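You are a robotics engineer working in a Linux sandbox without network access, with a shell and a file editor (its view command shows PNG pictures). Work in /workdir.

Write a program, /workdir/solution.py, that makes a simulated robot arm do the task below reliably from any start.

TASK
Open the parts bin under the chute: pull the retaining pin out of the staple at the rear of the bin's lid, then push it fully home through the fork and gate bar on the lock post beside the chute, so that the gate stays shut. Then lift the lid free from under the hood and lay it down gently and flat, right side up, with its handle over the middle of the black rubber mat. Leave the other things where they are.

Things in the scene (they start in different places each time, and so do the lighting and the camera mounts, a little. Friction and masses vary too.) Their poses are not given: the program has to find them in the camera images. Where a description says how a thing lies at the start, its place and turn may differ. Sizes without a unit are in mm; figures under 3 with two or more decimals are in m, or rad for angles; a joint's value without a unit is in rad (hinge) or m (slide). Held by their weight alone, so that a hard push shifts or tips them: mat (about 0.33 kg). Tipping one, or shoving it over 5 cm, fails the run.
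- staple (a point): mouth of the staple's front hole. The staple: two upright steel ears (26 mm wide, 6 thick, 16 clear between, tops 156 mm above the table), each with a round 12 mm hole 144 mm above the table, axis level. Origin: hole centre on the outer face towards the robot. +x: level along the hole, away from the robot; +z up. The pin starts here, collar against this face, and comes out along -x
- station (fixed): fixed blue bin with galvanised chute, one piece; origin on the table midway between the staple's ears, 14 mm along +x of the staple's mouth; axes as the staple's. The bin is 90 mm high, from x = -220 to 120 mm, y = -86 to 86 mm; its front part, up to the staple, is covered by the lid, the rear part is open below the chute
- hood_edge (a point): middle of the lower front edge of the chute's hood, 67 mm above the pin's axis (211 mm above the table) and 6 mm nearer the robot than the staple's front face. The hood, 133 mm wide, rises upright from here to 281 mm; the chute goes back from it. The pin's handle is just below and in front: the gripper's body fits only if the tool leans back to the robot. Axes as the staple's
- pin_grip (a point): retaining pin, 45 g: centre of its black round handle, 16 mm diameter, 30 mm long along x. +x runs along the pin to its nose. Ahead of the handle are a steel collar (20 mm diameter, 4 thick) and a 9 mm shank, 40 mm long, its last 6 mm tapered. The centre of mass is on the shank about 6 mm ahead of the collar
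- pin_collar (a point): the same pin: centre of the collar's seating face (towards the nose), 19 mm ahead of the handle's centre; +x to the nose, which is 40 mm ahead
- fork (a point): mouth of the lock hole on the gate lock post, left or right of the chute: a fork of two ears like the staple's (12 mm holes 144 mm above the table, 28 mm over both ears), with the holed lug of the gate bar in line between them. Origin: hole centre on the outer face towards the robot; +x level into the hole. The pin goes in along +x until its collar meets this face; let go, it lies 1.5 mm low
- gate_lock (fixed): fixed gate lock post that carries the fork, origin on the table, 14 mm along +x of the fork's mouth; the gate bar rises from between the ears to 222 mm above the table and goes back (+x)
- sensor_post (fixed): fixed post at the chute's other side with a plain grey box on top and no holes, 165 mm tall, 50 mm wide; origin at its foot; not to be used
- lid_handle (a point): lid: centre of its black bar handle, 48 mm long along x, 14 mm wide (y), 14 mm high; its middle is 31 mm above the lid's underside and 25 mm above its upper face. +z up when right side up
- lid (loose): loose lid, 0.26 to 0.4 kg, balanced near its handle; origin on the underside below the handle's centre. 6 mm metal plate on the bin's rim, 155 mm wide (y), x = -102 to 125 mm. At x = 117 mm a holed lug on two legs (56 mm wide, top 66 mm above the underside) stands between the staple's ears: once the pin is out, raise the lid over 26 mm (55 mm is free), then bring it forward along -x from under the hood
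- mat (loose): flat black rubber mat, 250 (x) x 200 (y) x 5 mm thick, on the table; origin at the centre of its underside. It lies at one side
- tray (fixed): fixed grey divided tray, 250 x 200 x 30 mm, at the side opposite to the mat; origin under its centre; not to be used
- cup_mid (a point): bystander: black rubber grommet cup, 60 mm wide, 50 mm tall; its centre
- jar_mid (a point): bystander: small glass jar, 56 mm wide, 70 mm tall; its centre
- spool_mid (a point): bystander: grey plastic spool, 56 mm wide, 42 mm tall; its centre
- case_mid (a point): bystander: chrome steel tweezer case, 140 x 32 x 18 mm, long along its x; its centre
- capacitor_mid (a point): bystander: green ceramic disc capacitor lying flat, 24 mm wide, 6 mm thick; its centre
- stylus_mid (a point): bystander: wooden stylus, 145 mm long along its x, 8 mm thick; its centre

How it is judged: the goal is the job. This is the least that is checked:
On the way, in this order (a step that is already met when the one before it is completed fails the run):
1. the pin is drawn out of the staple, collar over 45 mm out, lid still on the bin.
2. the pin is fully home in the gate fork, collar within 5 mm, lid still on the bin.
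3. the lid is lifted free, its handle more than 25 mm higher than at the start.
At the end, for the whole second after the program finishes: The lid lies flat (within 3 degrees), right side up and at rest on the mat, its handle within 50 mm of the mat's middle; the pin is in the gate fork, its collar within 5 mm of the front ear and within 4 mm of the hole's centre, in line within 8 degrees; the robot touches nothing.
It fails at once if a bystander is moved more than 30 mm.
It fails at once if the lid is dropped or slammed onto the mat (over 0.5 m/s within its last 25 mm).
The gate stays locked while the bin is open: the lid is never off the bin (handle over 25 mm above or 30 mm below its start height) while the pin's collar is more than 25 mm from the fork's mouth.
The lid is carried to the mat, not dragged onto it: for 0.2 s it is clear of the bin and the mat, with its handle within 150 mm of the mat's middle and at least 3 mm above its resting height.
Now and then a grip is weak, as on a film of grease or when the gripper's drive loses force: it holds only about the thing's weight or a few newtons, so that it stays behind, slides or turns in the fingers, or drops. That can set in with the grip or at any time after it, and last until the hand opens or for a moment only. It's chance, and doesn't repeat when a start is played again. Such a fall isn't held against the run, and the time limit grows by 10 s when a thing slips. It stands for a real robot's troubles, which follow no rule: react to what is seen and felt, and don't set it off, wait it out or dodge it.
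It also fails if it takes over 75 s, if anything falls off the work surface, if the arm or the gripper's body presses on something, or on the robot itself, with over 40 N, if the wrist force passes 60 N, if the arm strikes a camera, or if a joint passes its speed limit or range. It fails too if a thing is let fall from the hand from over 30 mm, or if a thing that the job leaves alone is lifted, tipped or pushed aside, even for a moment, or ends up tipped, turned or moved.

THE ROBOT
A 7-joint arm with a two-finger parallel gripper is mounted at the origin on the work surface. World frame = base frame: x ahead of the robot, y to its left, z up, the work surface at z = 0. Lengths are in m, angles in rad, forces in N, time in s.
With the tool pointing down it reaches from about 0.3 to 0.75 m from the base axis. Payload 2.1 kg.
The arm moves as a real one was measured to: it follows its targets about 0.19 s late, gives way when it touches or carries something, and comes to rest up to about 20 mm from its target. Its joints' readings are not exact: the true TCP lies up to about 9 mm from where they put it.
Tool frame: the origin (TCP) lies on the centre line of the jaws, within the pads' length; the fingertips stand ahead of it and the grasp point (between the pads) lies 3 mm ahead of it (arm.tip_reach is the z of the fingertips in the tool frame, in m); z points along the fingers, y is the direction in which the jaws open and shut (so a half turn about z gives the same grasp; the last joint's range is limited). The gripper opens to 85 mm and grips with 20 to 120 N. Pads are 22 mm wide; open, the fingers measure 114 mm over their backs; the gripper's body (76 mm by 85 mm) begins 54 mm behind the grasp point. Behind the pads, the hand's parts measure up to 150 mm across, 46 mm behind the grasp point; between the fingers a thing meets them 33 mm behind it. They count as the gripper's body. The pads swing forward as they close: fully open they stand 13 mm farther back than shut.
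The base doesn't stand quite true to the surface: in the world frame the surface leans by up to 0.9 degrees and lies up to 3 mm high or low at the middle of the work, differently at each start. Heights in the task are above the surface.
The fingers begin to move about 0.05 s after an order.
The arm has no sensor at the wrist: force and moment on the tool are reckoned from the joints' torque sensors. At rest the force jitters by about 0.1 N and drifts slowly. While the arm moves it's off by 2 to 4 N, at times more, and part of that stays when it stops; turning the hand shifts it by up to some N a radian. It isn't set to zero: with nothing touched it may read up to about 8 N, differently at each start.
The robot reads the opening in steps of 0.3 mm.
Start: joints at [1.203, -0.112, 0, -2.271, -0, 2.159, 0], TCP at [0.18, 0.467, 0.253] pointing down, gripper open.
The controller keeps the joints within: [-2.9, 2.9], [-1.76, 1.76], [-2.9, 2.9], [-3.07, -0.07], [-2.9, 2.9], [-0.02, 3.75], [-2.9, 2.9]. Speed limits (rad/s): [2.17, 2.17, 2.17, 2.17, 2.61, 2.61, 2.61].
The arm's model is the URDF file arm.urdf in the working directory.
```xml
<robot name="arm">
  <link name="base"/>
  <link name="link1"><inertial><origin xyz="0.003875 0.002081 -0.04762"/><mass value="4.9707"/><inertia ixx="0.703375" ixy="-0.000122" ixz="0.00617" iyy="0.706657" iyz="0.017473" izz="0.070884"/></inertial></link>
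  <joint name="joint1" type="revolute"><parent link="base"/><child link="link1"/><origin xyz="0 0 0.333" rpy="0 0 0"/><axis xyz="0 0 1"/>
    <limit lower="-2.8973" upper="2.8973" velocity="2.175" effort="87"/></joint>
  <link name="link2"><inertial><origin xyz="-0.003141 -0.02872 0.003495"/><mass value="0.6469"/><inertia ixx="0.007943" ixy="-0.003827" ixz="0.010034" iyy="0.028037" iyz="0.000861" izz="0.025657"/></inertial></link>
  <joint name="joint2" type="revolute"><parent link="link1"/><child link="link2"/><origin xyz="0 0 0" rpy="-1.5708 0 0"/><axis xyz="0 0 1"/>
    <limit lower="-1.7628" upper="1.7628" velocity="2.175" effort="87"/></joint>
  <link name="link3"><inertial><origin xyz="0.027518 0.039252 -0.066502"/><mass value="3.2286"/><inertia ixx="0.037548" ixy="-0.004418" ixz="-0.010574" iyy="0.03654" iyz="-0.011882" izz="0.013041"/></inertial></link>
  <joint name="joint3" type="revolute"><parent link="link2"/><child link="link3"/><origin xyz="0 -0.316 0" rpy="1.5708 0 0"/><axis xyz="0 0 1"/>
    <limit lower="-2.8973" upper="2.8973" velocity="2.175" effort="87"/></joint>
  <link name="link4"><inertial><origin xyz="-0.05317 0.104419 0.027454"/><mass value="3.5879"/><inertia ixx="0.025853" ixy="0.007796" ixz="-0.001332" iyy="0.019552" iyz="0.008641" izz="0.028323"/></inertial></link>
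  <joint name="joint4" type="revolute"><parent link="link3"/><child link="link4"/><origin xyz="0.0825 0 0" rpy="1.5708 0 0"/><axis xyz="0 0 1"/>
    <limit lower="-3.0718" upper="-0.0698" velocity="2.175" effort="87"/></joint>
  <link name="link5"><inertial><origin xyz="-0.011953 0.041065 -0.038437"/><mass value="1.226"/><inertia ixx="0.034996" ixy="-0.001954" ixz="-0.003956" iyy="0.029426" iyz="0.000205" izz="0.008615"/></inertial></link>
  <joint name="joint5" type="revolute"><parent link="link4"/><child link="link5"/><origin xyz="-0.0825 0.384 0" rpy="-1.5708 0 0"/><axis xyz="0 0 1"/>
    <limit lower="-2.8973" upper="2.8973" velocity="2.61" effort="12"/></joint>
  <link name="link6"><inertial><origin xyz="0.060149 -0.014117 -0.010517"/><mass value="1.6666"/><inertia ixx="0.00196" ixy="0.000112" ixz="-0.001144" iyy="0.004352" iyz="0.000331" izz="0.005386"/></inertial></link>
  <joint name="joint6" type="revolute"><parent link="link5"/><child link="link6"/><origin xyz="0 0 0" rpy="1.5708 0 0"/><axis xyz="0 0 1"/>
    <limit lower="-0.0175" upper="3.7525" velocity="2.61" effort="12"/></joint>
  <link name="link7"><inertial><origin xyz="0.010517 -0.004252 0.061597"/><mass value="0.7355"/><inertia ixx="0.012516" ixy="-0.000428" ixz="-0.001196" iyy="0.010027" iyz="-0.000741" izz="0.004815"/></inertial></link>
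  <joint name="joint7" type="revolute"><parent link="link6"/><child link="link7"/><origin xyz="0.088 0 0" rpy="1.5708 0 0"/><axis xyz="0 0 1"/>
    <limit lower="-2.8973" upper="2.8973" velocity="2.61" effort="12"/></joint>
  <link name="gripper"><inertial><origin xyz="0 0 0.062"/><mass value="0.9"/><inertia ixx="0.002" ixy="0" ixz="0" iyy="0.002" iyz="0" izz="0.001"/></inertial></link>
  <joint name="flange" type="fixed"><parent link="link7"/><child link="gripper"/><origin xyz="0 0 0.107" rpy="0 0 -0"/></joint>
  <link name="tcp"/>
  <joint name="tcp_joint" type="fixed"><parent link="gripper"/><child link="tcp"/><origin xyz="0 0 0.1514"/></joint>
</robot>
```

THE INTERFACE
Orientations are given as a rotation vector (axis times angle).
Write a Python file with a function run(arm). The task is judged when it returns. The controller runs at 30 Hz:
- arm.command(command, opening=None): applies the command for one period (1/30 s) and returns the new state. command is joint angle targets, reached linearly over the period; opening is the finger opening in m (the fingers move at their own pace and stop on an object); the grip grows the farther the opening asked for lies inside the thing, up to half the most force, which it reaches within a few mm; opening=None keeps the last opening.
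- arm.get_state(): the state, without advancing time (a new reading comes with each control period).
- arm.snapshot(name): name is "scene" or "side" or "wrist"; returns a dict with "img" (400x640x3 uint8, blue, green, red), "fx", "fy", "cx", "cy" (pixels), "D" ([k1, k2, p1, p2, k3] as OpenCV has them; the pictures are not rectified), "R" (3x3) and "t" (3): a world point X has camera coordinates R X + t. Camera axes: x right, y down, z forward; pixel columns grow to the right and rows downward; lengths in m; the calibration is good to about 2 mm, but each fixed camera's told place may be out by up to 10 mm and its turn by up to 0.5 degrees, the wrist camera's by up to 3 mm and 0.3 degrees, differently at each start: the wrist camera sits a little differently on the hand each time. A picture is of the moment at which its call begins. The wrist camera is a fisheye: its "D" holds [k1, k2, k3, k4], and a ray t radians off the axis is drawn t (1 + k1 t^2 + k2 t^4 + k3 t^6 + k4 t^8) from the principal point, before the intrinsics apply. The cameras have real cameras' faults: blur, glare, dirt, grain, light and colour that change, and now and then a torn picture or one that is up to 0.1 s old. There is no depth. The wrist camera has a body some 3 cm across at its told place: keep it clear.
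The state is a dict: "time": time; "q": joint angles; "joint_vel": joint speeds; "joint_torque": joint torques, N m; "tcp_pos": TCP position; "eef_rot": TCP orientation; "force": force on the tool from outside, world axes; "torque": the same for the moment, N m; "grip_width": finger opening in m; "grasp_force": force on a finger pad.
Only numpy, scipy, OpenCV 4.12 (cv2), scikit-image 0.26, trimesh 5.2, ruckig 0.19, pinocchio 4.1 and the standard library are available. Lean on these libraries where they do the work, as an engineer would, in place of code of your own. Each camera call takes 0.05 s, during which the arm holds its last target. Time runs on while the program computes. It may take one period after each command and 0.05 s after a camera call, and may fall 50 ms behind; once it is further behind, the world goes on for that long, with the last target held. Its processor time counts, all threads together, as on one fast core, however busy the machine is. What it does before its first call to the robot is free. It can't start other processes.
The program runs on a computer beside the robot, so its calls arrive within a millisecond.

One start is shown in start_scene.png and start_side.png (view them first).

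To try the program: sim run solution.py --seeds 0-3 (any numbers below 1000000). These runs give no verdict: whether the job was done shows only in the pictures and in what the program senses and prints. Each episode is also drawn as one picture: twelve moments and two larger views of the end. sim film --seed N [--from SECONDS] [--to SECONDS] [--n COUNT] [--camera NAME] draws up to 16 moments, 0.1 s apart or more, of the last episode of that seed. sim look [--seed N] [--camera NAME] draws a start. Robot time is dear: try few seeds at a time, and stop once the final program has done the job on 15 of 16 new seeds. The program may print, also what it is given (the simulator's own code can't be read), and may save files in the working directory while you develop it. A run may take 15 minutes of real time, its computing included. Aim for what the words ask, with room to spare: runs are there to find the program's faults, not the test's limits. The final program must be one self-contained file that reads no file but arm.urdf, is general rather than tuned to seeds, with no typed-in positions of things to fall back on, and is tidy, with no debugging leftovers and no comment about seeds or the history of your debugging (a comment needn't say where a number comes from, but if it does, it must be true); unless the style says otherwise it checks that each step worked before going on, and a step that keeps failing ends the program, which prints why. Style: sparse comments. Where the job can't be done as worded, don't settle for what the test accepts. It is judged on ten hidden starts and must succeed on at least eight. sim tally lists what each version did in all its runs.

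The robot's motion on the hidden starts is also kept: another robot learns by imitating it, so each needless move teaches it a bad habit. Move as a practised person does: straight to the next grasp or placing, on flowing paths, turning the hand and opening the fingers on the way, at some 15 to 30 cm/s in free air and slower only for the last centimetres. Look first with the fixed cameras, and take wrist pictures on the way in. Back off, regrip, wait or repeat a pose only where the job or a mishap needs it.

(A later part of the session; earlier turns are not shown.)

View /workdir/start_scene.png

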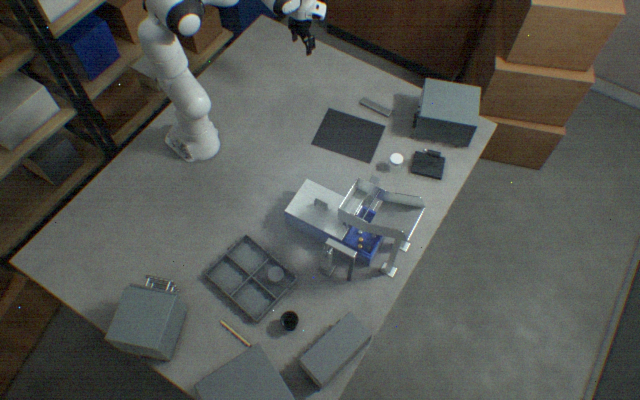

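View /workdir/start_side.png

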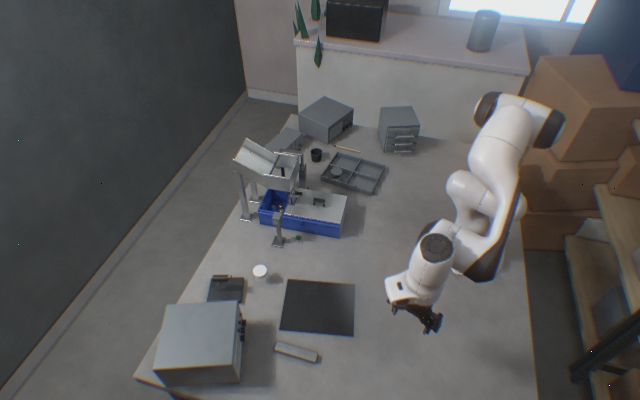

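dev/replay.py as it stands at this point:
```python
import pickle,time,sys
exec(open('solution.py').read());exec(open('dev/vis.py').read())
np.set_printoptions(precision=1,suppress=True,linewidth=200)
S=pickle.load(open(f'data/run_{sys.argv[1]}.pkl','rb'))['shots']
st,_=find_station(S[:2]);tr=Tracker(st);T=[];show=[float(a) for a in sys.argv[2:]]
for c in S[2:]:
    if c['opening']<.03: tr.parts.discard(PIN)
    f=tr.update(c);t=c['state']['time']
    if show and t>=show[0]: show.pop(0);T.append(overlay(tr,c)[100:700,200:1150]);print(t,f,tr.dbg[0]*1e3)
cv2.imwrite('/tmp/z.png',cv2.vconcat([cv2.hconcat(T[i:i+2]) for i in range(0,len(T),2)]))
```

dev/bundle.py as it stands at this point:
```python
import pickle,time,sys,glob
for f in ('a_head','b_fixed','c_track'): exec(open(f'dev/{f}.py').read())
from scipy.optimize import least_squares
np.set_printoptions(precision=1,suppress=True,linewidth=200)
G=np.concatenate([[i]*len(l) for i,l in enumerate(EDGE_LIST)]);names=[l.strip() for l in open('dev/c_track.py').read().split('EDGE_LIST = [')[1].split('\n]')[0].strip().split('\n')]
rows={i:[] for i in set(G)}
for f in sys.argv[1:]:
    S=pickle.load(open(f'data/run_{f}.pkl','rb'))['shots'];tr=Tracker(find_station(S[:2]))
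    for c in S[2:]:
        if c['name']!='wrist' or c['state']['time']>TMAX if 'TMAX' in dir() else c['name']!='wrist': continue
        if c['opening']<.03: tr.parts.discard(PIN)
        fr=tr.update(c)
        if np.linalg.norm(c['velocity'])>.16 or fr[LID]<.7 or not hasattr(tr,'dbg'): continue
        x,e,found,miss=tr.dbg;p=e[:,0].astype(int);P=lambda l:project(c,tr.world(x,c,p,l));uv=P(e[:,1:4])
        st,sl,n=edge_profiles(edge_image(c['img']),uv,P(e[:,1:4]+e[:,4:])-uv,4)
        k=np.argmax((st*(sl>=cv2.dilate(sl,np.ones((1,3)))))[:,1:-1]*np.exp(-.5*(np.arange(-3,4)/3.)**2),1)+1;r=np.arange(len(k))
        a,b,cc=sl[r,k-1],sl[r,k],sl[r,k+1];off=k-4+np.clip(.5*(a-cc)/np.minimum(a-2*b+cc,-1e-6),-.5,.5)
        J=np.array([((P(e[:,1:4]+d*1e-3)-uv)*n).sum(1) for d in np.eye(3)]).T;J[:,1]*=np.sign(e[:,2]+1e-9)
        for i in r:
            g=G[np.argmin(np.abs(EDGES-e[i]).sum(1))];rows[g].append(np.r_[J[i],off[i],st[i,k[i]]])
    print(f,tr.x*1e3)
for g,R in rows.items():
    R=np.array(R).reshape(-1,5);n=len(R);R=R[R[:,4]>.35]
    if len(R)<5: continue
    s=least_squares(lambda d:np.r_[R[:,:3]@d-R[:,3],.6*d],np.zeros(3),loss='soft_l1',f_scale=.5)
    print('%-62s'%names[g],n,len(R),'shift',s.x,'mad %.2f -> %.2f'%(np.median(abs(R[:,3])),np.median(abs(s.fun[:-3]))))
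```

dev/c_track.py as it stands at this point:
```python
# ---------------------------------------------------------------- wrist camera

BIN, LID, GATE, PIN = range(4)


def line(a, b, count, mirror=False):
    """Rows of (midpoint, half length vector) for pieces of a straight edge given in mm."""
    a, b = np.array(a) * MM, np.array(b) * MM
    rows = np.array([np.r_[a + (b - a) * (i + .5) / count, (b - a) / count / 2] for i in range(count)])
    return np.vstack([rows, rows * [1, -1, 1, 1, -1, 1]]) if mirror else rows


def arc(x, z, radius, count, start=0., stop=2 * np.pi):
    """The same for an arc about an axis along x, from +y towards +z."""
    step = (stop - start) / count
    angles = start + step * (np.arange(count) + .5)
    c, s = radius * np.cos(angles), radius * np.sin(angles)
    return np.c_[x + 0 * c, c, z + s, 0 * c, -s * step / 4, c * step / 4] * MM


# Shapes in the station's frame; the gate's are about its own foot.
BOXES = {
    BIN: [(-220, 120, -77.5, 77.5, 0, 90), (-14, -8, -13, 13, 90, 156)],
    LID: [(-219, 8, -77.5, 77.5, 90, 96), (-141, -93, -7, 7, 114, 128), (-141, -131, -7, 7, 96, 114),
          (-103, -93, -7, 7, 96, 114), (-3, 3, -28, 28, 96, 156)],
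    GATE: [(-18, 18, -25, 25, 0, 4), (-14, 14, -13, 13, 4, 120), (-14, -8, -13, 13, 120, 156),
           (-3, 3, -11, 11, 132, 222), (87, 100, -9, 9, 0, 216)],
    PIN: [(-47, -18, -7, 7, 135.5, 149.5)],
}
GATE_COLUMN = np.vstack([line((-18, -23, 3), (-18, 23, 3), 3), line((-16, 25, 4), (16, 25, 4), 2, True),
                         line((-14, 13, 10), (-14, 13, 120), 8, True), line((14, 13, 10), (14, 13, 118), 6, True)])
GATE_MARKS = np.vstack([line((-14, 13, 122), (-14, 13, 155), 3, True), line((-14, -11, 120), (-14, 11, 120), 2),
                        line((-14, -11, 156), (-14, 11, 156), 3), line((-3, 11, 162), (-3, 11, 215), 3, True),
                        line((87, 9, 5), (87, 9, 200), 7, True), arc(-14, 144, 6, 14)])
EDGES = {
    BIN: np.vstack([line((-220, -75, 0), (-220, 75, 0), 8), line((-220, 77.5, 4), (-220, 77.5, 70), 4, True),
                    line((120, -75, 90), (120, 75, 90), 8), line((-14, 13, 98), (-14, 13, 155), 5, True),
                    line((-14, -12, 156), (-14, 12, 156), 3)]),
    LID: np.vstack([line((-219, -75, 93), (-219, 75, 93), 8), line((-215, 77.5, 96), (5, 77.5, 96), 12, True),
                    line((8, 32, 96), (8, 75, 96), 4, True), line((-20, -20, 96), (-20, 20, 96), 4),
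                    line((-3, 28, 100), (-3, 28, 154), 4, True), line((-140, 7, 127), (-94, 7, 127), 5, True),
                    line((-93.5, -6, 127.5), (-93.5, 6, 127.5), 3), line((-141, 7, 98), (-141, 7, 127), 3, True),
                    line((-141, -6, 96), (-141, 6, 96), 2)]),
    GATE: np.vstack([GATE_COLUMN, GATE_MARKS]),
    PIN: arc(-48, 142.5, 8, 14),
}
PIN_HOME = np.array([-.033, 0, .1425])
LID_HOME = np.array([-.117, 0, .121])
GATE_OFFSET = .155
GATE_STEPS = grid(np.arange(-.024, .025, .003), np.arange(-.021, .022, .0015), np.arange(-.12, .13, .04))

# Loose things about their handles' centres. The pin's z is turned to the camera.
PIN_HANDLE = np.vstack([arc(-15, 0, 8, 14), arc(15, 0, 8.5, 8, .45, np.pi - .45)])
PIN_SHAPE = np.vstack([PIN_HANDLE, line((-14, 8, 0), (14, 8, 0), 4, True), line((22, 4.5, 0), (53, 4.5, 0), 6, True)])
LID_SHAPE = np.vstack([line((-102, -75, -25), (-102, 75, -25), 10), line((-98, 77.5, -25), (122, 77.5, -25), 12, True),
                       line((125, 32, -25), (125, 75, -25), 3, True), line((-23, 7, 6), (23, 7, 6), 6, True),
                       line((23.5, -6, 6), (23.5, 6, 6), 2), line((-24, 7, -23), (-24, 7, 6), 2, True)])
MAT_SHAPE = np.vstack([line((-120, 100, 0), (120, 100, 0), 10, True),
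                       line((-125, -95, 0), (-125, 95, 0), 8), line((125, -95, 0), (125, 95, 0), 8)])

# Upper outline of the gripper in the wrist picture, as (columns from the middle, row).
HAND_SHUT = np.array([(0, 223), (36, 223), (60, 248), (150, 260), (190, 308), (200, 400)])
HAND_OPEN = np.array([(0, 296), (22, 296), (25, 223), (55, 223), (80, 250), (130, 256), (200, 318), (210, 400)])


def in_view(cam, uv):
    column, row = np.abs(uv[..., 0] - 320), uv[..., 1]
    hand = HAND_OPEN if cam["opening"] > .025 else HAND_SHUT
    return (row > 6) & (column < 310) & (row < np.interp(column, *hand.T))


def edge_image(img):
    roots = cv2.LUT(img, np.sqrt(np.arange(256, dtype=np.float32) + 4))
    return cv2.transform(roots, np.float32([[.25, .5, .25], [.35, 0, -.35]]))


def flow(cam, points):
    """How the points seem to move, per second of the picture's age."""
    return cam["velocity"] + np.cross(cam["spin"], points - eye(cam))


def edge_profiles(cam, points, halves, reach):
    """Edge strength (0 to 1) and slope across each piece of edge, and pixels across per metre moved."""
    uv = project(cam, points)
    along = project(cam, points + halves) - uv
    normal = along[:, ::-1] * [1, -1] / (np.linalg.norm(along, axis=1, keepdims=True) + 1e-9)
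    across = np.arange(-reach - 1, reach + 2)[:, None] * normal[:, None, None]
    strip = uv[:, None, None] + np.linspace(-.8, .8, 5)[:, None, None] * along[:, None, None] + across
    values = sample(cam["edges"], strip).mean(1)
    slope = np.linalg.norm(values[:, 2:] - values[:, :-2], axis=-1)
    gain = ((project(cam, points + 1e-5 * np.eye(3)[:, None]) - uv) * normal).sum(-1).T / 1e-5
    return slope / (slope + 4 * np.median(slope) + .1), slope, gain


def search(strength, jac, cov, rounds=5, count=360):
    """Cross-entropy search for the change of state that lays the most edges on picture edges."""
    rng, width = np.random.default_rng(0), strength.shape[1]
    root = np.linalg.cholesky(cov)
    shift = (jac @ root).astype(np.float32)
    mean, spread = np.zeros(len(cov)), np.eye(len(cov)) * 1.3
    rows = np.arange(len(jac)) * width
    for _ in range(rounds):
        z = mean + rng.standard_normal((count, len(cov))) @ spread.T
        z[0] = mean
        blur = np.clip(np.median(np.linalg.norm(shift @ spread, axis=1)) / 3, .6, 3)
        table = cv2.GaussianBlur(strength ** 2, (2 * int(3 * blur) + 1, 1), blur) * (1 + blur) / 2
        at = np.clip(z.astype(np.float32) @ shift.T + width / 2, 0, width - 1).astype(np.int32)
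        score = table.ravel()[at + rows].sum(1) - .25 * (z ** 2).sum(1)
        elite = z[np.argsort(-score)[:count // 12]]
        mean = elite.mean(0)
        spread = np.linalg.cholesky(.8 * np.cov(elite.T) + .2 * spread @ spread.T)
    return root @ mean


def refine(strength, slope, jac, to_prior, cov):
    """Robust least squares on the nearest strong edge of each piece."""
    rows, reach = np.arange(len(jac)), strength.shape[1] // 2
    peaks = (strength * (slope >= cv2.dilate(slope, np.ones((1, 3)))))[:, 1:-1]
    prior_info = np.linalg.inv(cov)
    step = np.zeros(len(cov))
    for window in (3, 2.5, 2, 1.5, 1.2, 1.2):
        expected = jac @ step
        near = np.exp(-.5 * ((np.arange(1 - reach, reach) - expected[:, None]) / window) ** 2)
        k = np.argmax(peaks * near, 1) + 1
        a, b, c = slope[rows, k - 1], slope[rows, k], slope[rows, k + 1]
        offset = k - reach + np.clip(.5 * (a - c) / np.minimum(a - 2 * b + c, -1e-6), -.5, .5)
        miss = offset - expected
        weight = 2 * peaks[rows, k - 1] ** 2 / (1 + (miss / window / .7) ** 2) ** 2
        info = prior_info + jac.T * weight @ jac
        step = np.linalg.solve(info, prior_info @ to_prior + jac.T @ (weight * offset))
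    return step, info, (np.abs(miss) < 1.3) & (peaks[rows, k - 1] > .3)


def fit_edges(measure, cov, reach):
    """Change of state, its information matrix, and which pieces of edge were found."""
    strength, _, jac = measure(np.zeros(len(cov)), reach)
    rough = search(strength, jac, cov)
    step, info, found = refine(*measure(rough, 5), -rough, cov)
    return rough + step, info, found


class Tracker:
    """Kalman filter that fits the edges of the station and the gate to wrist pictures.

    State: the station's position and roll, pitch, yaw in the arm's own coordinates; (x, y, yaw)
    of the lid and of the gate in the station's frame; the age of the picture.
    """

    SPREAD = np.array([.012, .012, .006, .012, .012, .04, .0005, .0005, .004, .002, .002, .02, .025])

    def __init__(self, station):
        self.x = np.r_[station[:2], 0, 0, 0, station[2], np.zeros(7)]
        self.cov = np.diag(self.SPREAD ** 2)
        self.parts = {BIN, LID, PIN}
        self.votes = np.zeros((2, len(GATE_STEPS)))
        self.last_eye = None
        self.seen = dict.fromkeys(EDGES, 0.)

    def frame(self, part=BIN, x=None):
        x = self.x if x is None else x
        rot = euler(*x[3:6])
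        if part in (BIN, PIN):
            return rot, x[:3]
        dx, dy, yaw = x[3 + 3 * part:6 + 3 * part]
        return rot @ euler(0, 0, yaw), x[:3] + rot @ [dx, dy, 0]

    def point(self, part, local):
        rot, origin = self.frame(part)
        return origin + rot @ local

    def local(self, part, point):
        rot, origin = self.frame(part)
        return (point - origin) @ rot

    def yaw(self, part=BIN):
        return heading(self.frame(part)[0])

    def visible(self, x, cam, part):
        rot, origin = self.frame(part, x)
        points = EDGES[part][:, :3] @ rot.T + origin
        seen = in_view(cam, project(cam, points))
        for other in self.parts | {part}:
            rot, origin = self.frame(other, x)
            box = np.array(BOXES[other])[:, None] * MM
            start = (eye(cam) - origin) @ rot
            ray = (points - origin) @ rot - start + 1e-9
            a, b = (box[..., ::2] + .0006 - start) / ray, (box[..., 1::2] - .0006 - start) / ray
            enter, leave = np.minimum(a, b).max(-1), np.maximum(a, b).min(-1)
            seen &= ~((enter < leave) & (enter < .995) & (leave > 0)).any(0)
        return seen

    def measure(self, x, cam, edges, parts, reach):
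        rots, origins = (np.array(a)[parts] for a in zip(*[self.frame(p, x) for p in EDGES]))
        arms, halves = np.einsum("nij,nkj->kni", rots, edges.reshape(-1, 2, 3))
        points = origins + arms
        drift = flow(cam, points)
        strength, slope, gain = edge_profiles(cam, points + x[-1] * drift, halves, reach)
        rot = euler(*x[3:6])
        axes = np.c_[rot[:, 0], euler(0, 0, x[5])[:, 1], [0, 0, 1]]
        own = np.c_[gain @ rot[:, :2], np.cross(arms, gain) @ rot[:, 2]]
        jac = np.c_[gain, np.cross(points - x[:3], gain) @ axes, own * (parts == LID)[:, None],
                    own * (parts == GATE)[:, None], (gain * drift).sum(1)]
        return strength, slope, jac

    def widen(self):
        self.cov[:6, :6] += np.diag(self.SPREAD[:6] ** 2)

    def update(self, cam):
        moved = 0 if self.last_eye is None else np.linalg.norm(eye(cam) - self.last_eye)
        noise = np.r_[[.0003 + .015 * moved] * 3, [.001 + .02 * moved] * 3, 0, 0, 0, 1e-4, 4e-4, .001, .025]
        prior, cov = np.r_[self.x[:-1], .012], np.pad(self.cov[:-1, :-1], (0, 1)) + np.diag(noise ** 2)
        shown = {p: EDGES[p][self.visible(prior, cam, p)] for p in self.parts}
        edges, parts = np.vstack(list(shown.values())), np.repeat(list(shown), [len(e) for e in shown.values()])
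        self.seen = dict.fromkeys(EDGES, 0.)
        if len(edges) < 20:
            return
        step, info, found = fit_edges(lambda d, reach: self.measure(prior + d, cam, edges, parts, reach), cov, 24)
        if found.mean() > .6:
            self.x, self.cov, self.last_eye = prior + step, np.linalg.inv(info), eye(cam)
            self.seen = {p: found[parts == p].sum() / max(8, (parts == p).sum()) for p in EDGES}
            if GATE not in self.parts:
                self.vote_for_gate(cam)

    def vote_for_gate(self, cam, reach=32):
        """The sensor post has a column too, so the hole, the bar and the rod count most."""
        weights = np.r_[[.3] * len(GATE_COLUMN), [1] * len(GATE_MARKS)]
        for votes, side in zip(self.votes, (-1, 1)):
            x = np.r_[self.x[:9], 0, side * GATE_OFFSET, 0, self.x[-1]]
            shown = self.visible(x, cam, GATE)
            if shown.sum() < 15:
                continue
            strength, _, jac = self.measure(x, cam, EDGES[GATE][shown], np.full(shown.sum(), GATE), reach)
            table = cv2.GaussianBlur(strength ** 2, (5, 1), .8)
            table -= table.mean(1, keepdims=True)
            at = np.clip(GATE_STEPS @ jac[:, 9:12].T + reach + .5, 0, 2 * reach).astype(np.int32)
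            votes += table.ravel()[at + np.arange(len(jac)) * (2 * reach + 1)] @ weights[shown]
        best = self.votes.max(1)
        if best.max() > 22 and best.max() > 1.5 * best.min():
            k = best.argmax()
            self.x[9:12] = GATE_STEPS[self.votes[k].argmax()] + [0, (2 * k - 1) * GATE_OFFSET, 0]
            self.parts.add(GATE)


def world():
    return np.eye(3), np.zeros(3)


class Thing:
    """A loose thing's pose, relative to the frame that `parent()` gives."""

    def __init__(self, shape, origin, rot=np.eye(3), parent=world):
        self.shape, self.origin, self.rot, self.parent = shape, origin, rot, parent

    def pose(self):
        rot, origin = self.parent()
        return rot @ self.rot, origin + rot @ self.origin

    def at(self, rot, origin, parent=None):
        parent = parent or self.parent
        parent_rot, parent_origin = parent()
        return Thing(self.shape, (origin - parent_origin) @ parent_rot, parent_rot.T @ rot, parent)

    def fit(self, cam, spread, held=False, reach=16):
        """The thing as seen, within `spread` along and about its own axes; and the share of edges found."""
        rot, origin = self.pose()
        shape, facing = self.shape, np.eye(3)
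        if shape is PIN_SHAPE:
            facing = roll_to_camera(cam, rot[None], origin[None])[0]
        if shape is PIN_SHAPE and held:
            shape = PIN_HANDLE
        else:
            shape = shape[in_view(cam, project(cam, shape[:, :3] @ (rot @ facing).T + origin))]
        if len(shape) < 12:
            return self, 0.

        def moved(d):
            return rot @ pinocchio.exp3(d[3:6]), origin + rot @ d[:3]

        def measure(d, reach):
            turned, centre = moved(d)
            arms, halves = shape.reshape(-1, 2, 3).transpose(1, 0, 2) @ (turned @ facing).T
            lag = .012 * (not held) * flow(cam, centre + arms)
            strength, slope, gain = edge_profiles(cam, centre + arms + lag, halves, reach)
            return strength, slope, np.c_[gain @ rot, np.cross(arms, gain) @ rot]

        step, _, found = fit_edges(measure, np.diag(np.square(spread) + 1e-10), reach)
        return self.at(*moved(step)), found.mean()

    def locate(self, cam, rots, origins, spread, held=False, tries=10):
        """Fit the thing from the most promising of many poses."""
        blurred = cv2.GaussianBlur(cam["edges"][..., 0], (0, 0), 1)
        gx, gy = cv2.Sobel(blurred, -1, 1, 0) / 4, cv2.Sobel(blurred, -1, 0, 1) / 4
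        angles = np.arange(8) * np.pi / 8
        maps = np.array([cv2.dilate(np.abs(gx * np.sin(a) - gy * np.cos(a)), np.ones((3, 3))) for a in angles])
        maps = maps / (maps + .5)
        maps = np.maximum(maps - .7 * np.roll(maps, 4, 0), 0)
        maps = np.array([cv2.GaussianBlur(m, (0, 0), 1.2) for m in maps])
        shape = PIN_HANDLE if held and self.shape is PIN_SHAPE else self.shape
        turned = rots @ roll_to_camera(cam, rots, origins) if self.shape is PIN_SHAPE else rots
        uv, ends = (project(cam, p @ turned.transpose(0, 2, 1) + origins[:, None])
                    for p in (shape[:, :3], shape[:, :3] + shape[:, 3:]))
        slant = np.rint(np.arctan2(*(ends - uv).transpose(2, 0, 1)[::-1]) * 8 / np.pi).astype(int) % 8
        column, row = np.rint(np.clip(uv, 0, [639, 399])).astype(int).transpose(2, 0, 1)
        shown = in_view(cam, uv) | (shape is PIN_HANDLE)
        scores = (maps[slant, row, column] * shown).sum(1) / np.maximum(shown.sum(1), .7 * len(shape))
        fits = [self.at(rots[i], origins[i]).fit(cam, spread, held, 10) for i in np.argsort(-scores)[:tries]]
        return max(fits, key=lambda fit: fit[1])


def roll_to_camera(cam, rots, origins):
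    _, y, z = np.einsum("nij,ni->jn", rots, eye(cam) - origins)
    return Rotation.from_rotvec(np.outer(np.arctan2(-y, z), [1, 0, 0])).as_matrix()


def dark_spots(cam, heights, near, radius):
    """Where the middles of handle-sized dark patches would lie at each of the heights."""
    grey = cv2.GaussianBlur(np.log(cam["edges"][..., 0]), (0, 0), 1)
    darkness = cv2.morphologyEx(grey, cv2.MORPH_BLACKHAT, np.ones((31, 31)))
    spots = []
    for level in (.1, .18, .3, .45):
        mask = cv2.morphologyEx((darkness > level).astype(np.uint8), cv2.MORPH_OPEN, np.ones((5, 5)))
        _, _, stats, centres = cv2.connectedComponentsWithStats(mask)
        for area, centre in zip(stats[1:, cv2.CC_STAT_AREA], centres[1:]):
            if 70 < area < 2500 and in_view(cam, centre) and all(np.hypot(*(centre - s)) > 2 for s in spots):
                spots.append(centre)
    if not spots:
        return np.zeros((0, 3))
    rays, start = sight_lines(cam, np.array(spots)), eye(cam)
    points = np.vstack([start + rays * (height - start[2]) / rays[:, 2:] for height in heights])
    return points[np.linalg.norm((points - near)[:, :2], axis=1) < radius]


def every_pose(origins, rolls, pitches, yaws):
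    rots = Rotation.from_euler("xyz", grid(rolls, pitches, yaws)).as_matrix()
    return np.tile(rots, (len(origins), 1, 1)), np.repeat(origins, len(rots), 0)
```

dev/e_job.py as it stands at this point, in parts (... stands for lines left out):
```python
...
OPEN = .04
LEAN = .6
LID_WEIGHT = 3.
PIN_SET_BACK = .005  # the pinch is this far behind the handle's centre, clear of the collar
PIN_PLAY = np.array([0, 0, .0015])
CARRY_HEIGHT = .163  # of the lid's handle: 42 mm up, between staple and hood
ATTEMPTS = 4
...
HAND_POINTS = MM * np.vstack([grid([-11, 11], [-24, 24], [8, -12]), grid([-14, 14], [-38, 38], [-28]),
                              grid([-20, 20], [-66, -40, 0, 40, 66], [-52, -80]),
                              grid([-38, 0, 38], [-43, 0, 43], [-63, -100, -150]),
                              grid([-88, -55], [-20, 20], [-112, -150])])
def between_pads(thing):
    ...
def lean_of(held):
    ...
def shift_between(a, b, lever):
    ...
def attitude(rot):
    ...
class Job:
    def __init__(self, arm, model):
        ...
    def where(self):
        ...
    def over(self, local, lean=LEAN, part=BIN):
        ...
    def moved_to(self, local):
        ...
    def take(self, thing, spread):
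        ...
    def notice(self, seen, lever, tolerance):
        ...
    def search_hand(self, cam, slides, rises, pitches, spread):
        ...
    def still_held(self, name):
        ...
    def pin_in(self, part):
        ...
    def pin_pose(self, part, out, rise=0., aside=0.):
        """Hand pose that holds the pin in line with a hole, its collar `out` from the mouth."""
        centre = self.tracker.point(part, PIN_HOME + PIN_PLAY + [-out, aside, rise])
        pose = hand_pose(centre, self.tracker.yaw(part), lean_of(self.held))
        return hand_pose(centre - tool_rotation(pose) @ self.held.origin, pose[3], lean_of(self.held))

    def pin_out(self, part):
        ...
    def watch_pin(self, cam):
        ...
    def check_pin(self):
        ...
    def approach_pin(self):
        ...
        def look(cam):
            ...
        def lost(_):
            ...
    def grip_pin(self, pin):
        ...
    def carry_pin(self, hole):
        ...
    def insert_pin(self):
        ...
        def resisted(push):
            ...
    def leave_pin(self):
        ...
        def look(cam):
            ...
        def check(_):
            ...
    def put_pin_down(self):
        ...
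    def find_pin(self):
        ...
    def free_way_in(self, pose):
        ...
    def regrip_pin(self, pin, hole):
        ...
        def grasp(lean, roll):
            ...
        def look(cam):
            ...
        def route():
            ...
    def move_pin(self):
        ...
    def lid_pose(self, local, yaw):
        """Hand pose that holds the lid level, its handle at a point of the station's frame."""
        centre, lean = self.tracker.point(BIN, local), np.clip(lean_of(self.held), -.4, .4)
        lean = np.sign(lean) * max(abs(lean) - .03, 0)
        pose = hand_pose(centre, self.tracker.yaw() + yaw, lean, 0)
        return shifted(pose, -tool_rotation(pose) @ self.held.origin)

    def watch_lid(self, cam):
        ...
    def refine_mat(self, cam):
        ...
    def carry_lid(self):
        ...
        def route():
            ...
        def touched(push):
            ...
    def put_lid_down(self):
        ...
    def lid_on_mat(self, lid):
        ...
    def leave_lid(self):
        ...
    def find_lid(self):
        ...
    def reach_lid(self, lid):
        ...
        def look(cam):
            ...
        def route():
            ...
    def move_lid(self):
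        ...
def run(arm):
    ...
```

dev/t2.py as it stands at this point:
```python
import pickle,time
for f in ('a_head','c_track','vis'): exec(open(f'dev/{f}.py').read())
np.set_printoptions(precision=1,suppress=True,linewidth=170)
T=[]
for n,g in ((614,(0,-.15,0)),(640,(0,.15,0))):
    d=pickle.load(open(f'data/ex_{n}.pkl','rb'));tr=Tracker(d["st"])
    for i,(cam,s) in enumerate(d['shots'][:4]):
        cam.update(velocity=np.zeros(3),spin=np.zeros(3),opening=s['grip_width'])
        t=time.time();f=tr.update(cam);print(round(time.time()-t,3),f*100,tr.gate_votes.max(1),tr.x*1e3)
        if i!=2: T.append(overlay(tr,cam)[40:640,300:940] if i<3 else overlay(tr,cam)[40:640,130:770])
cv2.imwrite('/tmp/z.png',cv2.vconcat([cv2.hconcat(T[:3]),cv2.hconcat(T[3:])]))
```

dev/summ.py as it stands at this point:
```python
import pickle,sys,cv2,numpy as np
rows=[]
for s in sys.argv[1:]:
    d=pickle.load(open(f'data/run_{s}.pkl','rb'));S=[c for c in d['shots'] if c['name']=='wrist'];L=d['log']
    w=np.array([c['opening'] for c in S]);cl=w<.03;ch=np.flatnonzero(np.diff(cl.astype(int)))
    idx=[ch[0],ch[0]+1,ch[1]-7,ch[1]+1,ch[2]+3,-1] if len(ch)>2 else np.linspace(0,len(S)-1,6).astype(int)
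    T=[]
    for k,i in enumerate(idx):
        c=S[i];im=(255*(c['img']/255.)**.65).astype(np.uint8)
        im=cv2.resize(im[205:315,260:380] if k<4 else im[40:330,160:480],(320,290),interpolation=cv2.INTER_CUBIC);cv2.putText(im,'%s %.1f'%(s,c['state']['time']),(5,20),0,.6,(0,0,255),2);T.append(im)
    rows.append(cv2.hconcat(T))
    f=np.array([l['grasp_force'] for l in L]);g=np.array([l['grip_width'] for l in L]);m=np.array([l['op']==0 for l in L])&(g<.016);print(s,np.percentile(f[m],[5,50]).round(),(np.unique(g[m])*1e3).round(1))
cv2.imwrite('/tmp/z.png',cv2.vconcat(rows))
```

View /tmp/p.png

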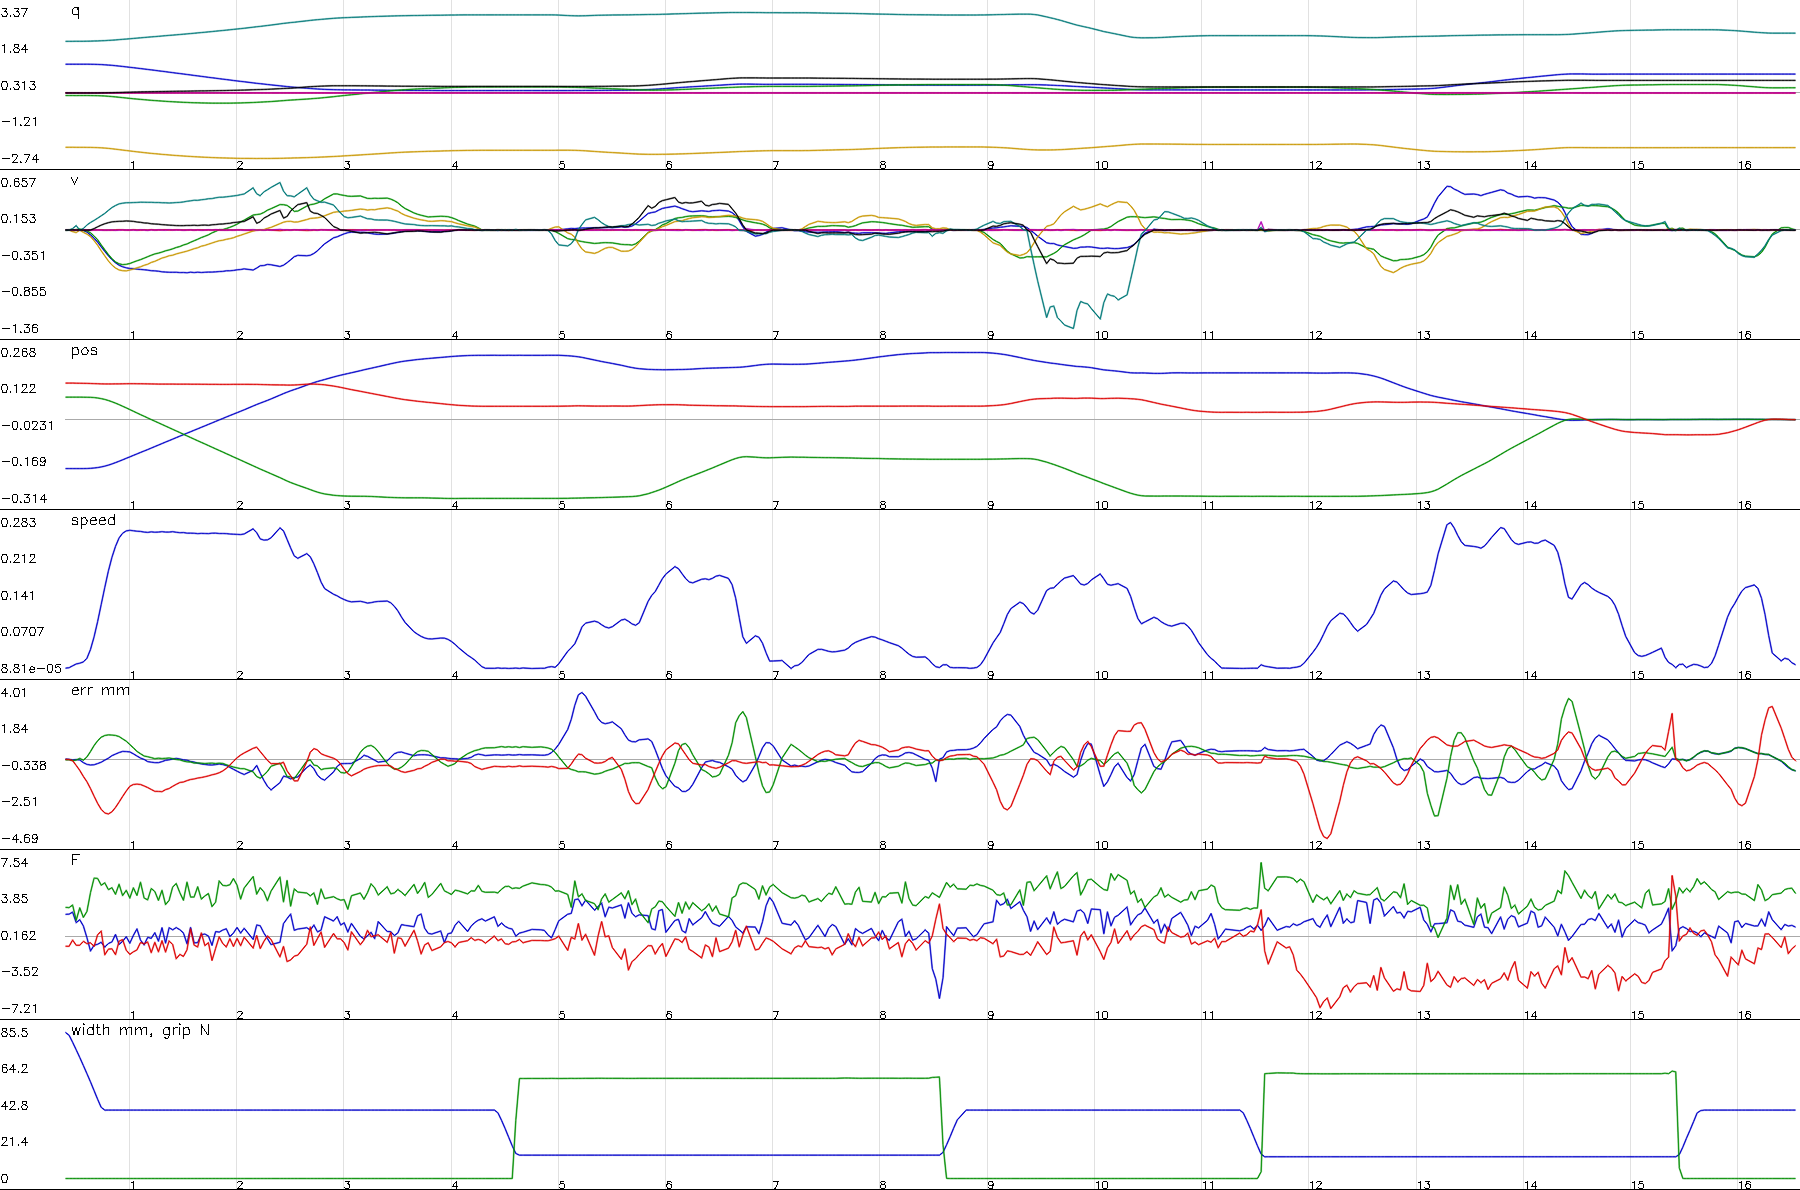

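```bash
cd /workdir; cat > dev/replay.py <<'E'
import pickle,time,sys
exec(open('solution.py').read())
np.set_printoptions(precision=1,suppress=True,linewidth=200)
S=pickle.load(open(f'data/run_{sys.argv[1]}.pkl','rb'))['shots']
tr=Tracker(find_station(S[:2]));T=[];show=[float(a) for a in sys.argv[2:]];print(tr.x*1e3)
for c in S[2:]:
    c['edges']=edge_image(c['img'])
    if c['opening']<.03: tr.parts.discard(PIN)
    tr.update(c);t=c['state']['time']
    if not show: break
    print(round(t,2),np.array(list(tr.seen.values()))*100,tr.x*1e3,tr.votes.max(1),GATE_STEPS[tr.votes.argmax(1)].ravel()*1e3)
    if t>=show[0]:
        show.pop(0);im=cv2.resize((255*(c['img']/255.)**.7).astype(np.uint8),None,fx=2,fy=2,interpolation=cv2.INTER_CUBIC)
        x=tr.x.copy()
        if GATE not in tr.parts: k=tr.votes.max(1).argmax();x[9:12]=GATE_STEPS[tr.votes[k].argmax()]+[0,(2*k-1)*.155,0]
        for p in EDGES:
            R,o=tr.frame(p,x);P=EDGES[p][tr.visible(x,c,p),:3]@R.T+o
            for u in project(c,P+x[-1]*flow(c,P)): cv2.circle(im,tuple((u*2+.5).round().astype(int)),1,(0,255,0),-1)
        T.append(im[60:700,170:1120])
cv2.imwrite('/tmp/z.png',cv2.vconcat([cv2.hconcat(T[i:i+2]) for i in range(0,len(T),2)]))
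E
python dev/replay.py 14 2.7 3.2 3.9 5
```

View /tmp/z.png

```text
[655.  -3.   0.   0.   0. 155.   0.   0.   0.   0.   0.   0.   0.]
2.15 [44.4 77.5  0.  21.4] [659.6  -5.9   6.5  -7.1   0.9 165.7   0.2   0.1  -0.4   0.    0.    0.   24.2] [4.2 0. ] [  21.    16.5  120.   -24.   -21.  -120. ]
2.4 [0. 0. 0. 0.] [659.6  -5.9   6.5  -7.1   0.9 165.7   0.2   0.1  -0.4   0.    0.    0.   24.2] [4.2 0. ] [  21.    16.5  120.   -24.   -21.  -120. ]
2.65 [0. 0. 0. 0.] [659.6  -5.9   6.5  -7.1   0.9 165.7   0.2   0.1  -0.4   0.    0.    0.   24.2] [4.2 0. ] [  21.    16.5  120.   -24.   -21.  -120. ]
2.9 [51.7 84.9  0.  57.1] [661.5 -18.5   7.6 -12.9  -7.  150.9   0.1   0.   -0.5   0.    0.    0.   15.3] [6.6 5.3] [ 18.   19.5  80.   21.    4.5 -40. ]
3.15 [85.7 98.6  0.  85.7] [663.3 -20.2   7.4 -15.2 -12.  148.4   0.    0.   -0.7   0.   -0.   -0.    9.6] [ 9.2 11.1] [ 18.  21. 120.  21.   6. -40.]
3.4 [92.3 96.7  0.  92.9] [663.5 -20.5   7.2 -16.2 -13.5 148.   -0.    0.   -0.8   0.   -0.   -0.   12. ] [12.9 15.3] [ 18.   21.   80.   12.    1.5 -40. ]
3.65 [84.6 92.9  0.  71.4] [663.7 -20.8   7.1 -16.9 -15.2 147.5  -0.   -0.   -1.    0.   -0.   -0.   14.6] [17.  20.4] [ 21.   19.5 120.   12.    1.5 -40. ]
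3.9 [92.3 96.2  0.  85.7] [663.9 -20.7   6.9 -17.5 -16.6 147.2  -0.1  -0.   -1.1   0.   -0.   -0.   15.7] [21.  26.6] [ 21.   19.5 120.    9.    0.  -40. ]
4.15 [69.2 90.2  0.  85.7] [664.1 -20.8   6.8 -17.7 -17.8 147.1  -0.2  -0.   -1.4   0.   -0.   -0.   15.2] [25.  31.7] [ 21.   19.5  80.    9.    0.  -40. ]
4.4 [84.6 94.   0.  92.9] [664.3 -20.6   6.4 -17.3 -19.  147.1  -0.2  -0.   -1.5   0.   -0.   -0.    8.2] [29.5 37.3] [ 21.  21.  80.   9.   0. -40.]
4.48 [69.2 92.2  0.  85.7] [664.3 -20.6   6.4 -17.1 -19.7 147.4  -0.3  -0.   -1.7   0.   -0.   -0.   11.3] [33.9 43. ] [ 21.  21.  80.   9.   0. -40.]
4.73 [84.6 92.2  0.  85.7] [664.4 -20.5   6.5 -16.9 -20.2 147.6  -0.3  -0.1  -1.8   0.   -0.   -0.   12.1] [38.2 48.6] [ 21.  21.  80.   9.   0. -40.]
4.98 [76.9 92.2  0.  78.6] [664.4 -20.5   6.5 -16.7 -20.6 147.9  -0.4  -0.1  -2.1   0.   -0.   -0.   12.1] [42.6 54.6] [ 21.  21.  80.   9.   0. -40.]
5.23 [84.6 92.2  0.  85.7] [664.5 -20.5   6.5 -16.5 -20.9 148.2  -0.4  -0.   -2.3   0.   -0.   -0.   12.2] [47.  60.5] [ 21.  21.  80.   9.   0. -40.]
```

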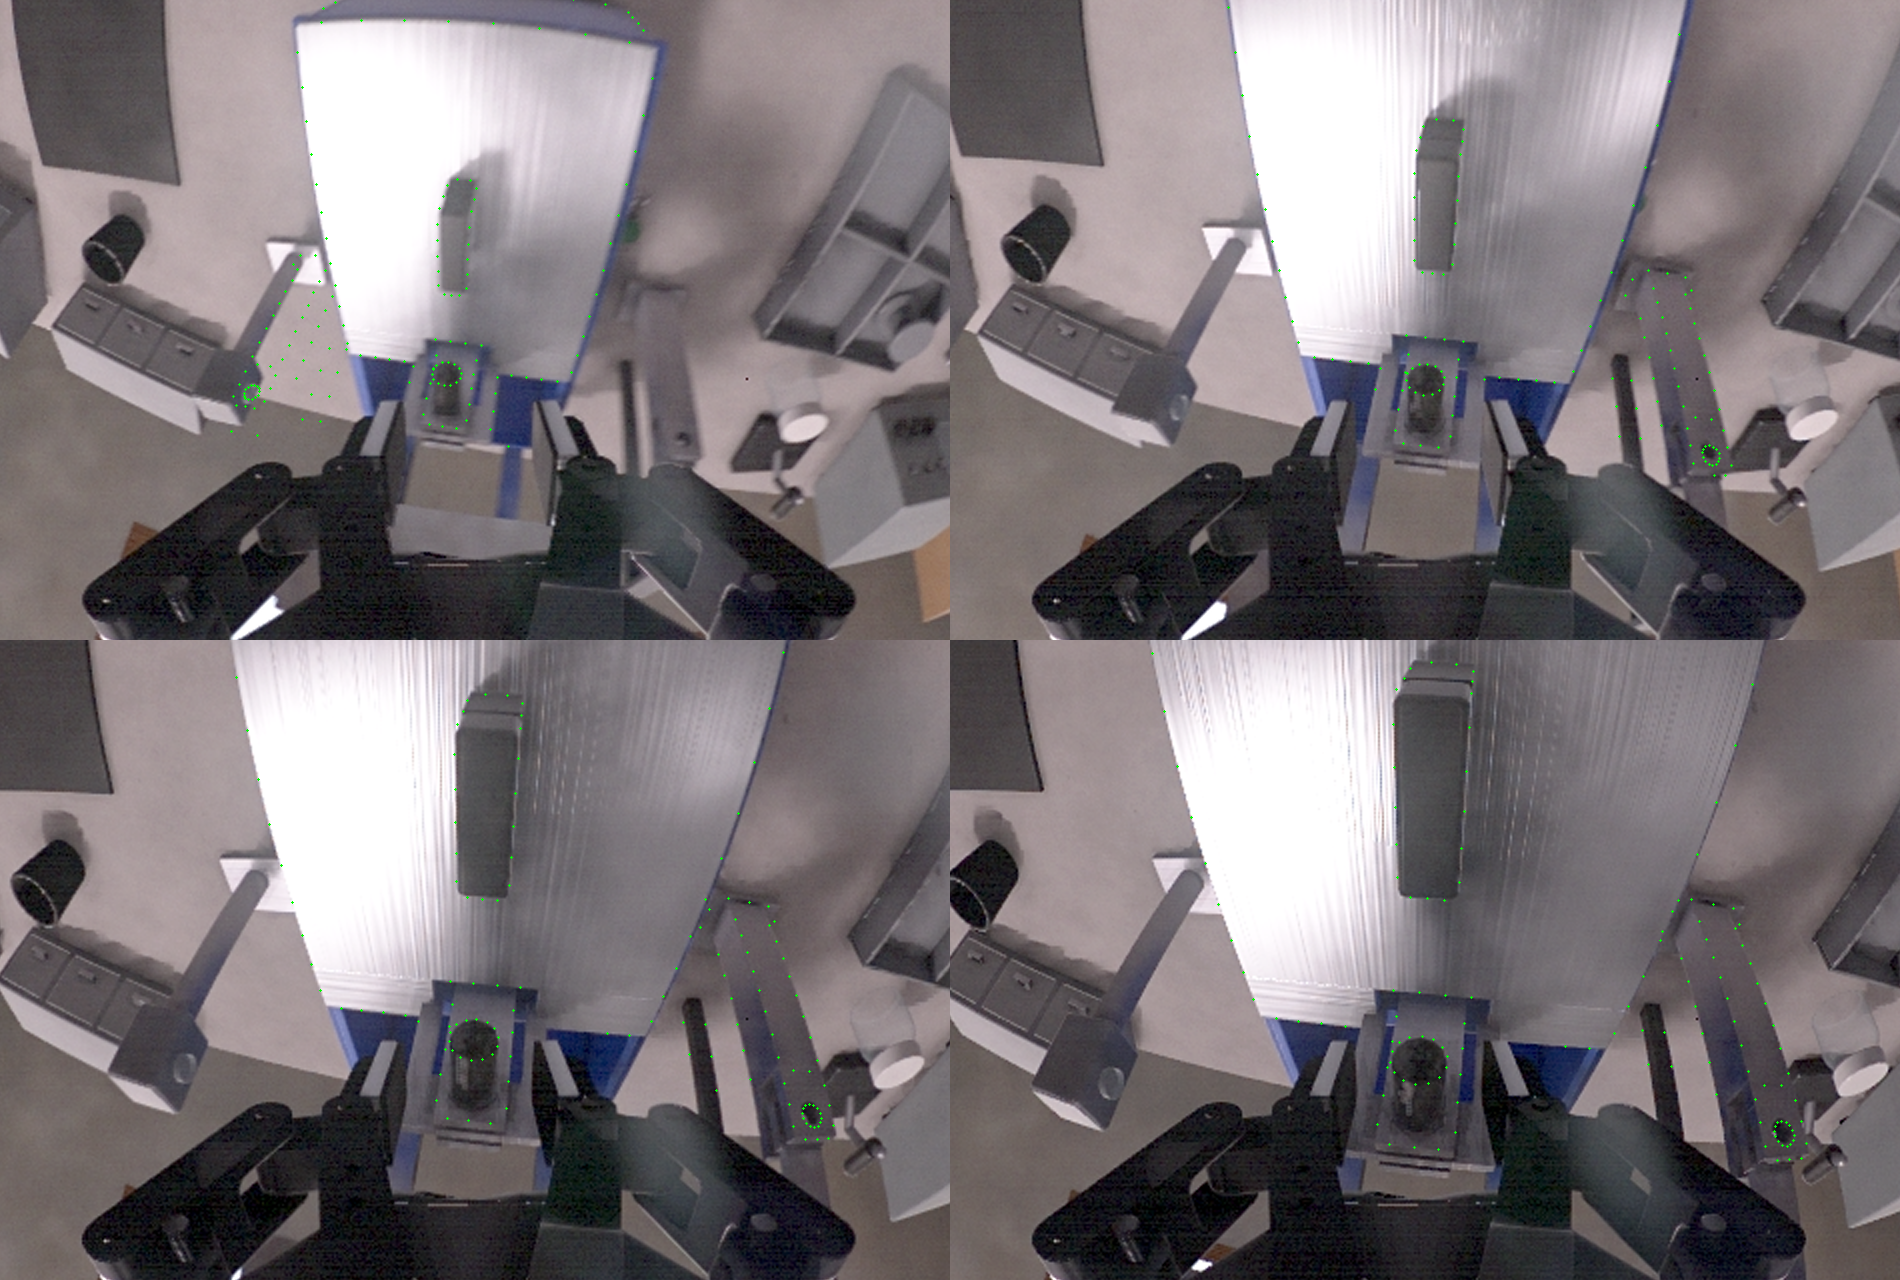

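```bash
cd /workdir; python - <<'E'
s=open('dev/c_track.py').read()
a=s.index('    def vote_for_gate');b=s.index('def world():')
s=s[:a]+'''    def rod_darkness(self, cam, side):
        """How much darker than both its sides the darkest upright strip behind a post is."""
        rot, origin = self.frame()
        strips = grid([.095], side * (GATE_OFFSET + np.arange(-.039, .04, .003)), np.arange(.015, .12, .01))
        points = (strips @ rot.T + origin).reshape(27, -1, 3)
        uv = project(cam, points + self.x[-1] * flow(cam, points))
        grey = np.log(sample(cam["edges"], uv)[..., 0])
        darker = (np.minimum(grey[:-12], grey[12:]) - grey[6:-6]) * in_view(cam, uv[6:-6])
        return max(darker.mean(1).max(), 0)

    def vote_for_gate(self, cam, reach=32):
        """The black rod tells the gate from the sensor post; the gate's edges tell its place."""
        weights = np.r_[[.4] * len(GATE_COLUMN), [1] * len(GATE_MARKS)]
        for k, side in enumerate((-1, 1)):
            x = np.r_[self.x[:9], 0, side * GATE_OFFSET, 0, self.x[-1]]
            shown = self.visible(x, cam, GATE)
            if shown.sum() < 15:
                continue
            self.rods[k] += self.rod_darkness(cam, side)
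            strength, _, jac = self.measure(x, cam, EDGES[GATE][shown], np.full(shown.sum(), GATE), reach)
            table = cv2.GaussianBlur(strength ** 2, (5, 1), .8)
            table -= table.mean(1, keepdims=True)
            at = np.clip(GATE_STEPS @ jac[:, 9:12].T + reach + .5, 0, 2 * reach).astype(np.int32)
            self.votes[k] += table.ravel()[at + np.arange(len(jac)) * (2 * reach + 1)] @ weights[shown]
        k = self.rods.argmax()
        if self.rods[k] > 2 * self.rods[1 - k] + .2 and self.votes[k].max() > 22:
            self.x[9:12] = GATE_STEPS[self.votes[k].argmax()] + [0, (2 * k - 1) * GATE_OFFSET, 0]
            self.parts.add(GATE)


'''+s[b:]
s=s.replace("        self.last_eye = None\n","        self.rods = np.zeros(2)\n        self.last_eye = None\n")
open('dev/c_track.py','w').write(s)
s=open('dev/e_job.py').read()
s=s.replace('''        pose = hand_pose(centre, self.tracker.yaw(part), lean_of(self.held))
        return hand_pose(centre - tool_rotation(pose) @ self.held.origin, pose[3], lean_of(self.held))''','''        lean = lean_of(self.held) + self.tracker.frame(part)[0][2, 0]
        pose = hand_pose(centre, self.tracker.yaw(part), lean)
        return hand_pose(centre - tool_rotation(pose) @ self.held.origin, pose[3], lean)''').replace("abs(lean) - .03","abs(lean) - .04")
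open('dev/e_job.py','w').write(s)
E
OMP_NUM_THREADS=1 python - <<'E'
import pickle
for f in ('a_head','b_fixed','c_track'): exec(open(f'dev/{f}.py').read())
np.set_printoptions(precision=2,suppress=True,linewidth=220)
for s in range(2,15):
    S=pickle.load(open(f'data/run_{s}.pkl','rb'))['shots'];tr=Tracker(find_station(S[:2]));n=0
    for c in S[2:]:
        if c['opening']<.03: break
        c['edges']=edge_image(c['img']);had=GATE in tr.parts;tr.update(c);n+=1
        if not had and GATE in tr.parts: print(s,'pic',n,tr.rods,tr.votes.max(1),tr.x[9:12]*1e3,end='')
    print(' of',n,tr.x[9:12]*1e3,round(tr.seen[GATE],2))
E
```

```text
2 pic 5 [0.82 0.16] [24.7   3.35] [   6. -158.   40.] of 12 [   4.22 -157.92   22.83] 0.82
3 pic 7 [2.28 0.  ] [29.73 11.57] [   3. -155.    0.] of 11 [   2.64 -154.92   20.24] 0.79
4 pic 5 [0.02 1.97] [13.83 24.22] [ 12. 158. -40.] of 8 [ 11.46 158.06 -34.08] 0.74
5 pic 6 [3.16 0.  ] [29.85 14.12] [   9. -152.    0.] of 9 [   8.55 -151.68   10.87] 0.91
6 pic 6 [1.47 0.04] [26.68  6.68] [   9.  -153.5    0. ] of 8 [   9.29 -153.19   13.56] 0.77
7 pic 4 [0.   1.42] [14.48 22.53] [ -3.  153.5 -40. ] of 8 [ -3.02 154.3  -25.23] 0.88
8 pic 3 [1.92 0.  ] [29.58  3.05] [  -3. -155.   40.] of 8 [  -4.52 -153.92   24.93] 0.97
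9 pic 6 [1.24 0.  ] [30.09  9.29] [   6.  -150.5    0. ] of 8 [   6.24 -150.94   11.32] 0.82
10 pic 5 [0.   1.62] [ 7.94 30.62] [  6. 152.   0.] of 9 [  5.57 153.55 -14.19] 0.97
11 pic 5 [0.01 1.73] [16.03 31.16] [ -0. 158. -40.] of 8 [ -1.47 156.8  -25.42] 0.72
12 pic 6 [0.   3.91] [15.5  27.89] [ -6.  159.5 -40. ] of 10 [ -8.07 157.53 -25.95] 0.88
13 pic 6 [0.2  2.31] [14.9  33.62] [ -3.  159.5   0. ] of 10 [ -3.96 159.24 -19.62] 0.94
14 pic 8 [0.   2.55] [23.33 28.33] [  9. 155. -40.] of 19 [  6.68 152.66 -23.93] 0.76
```

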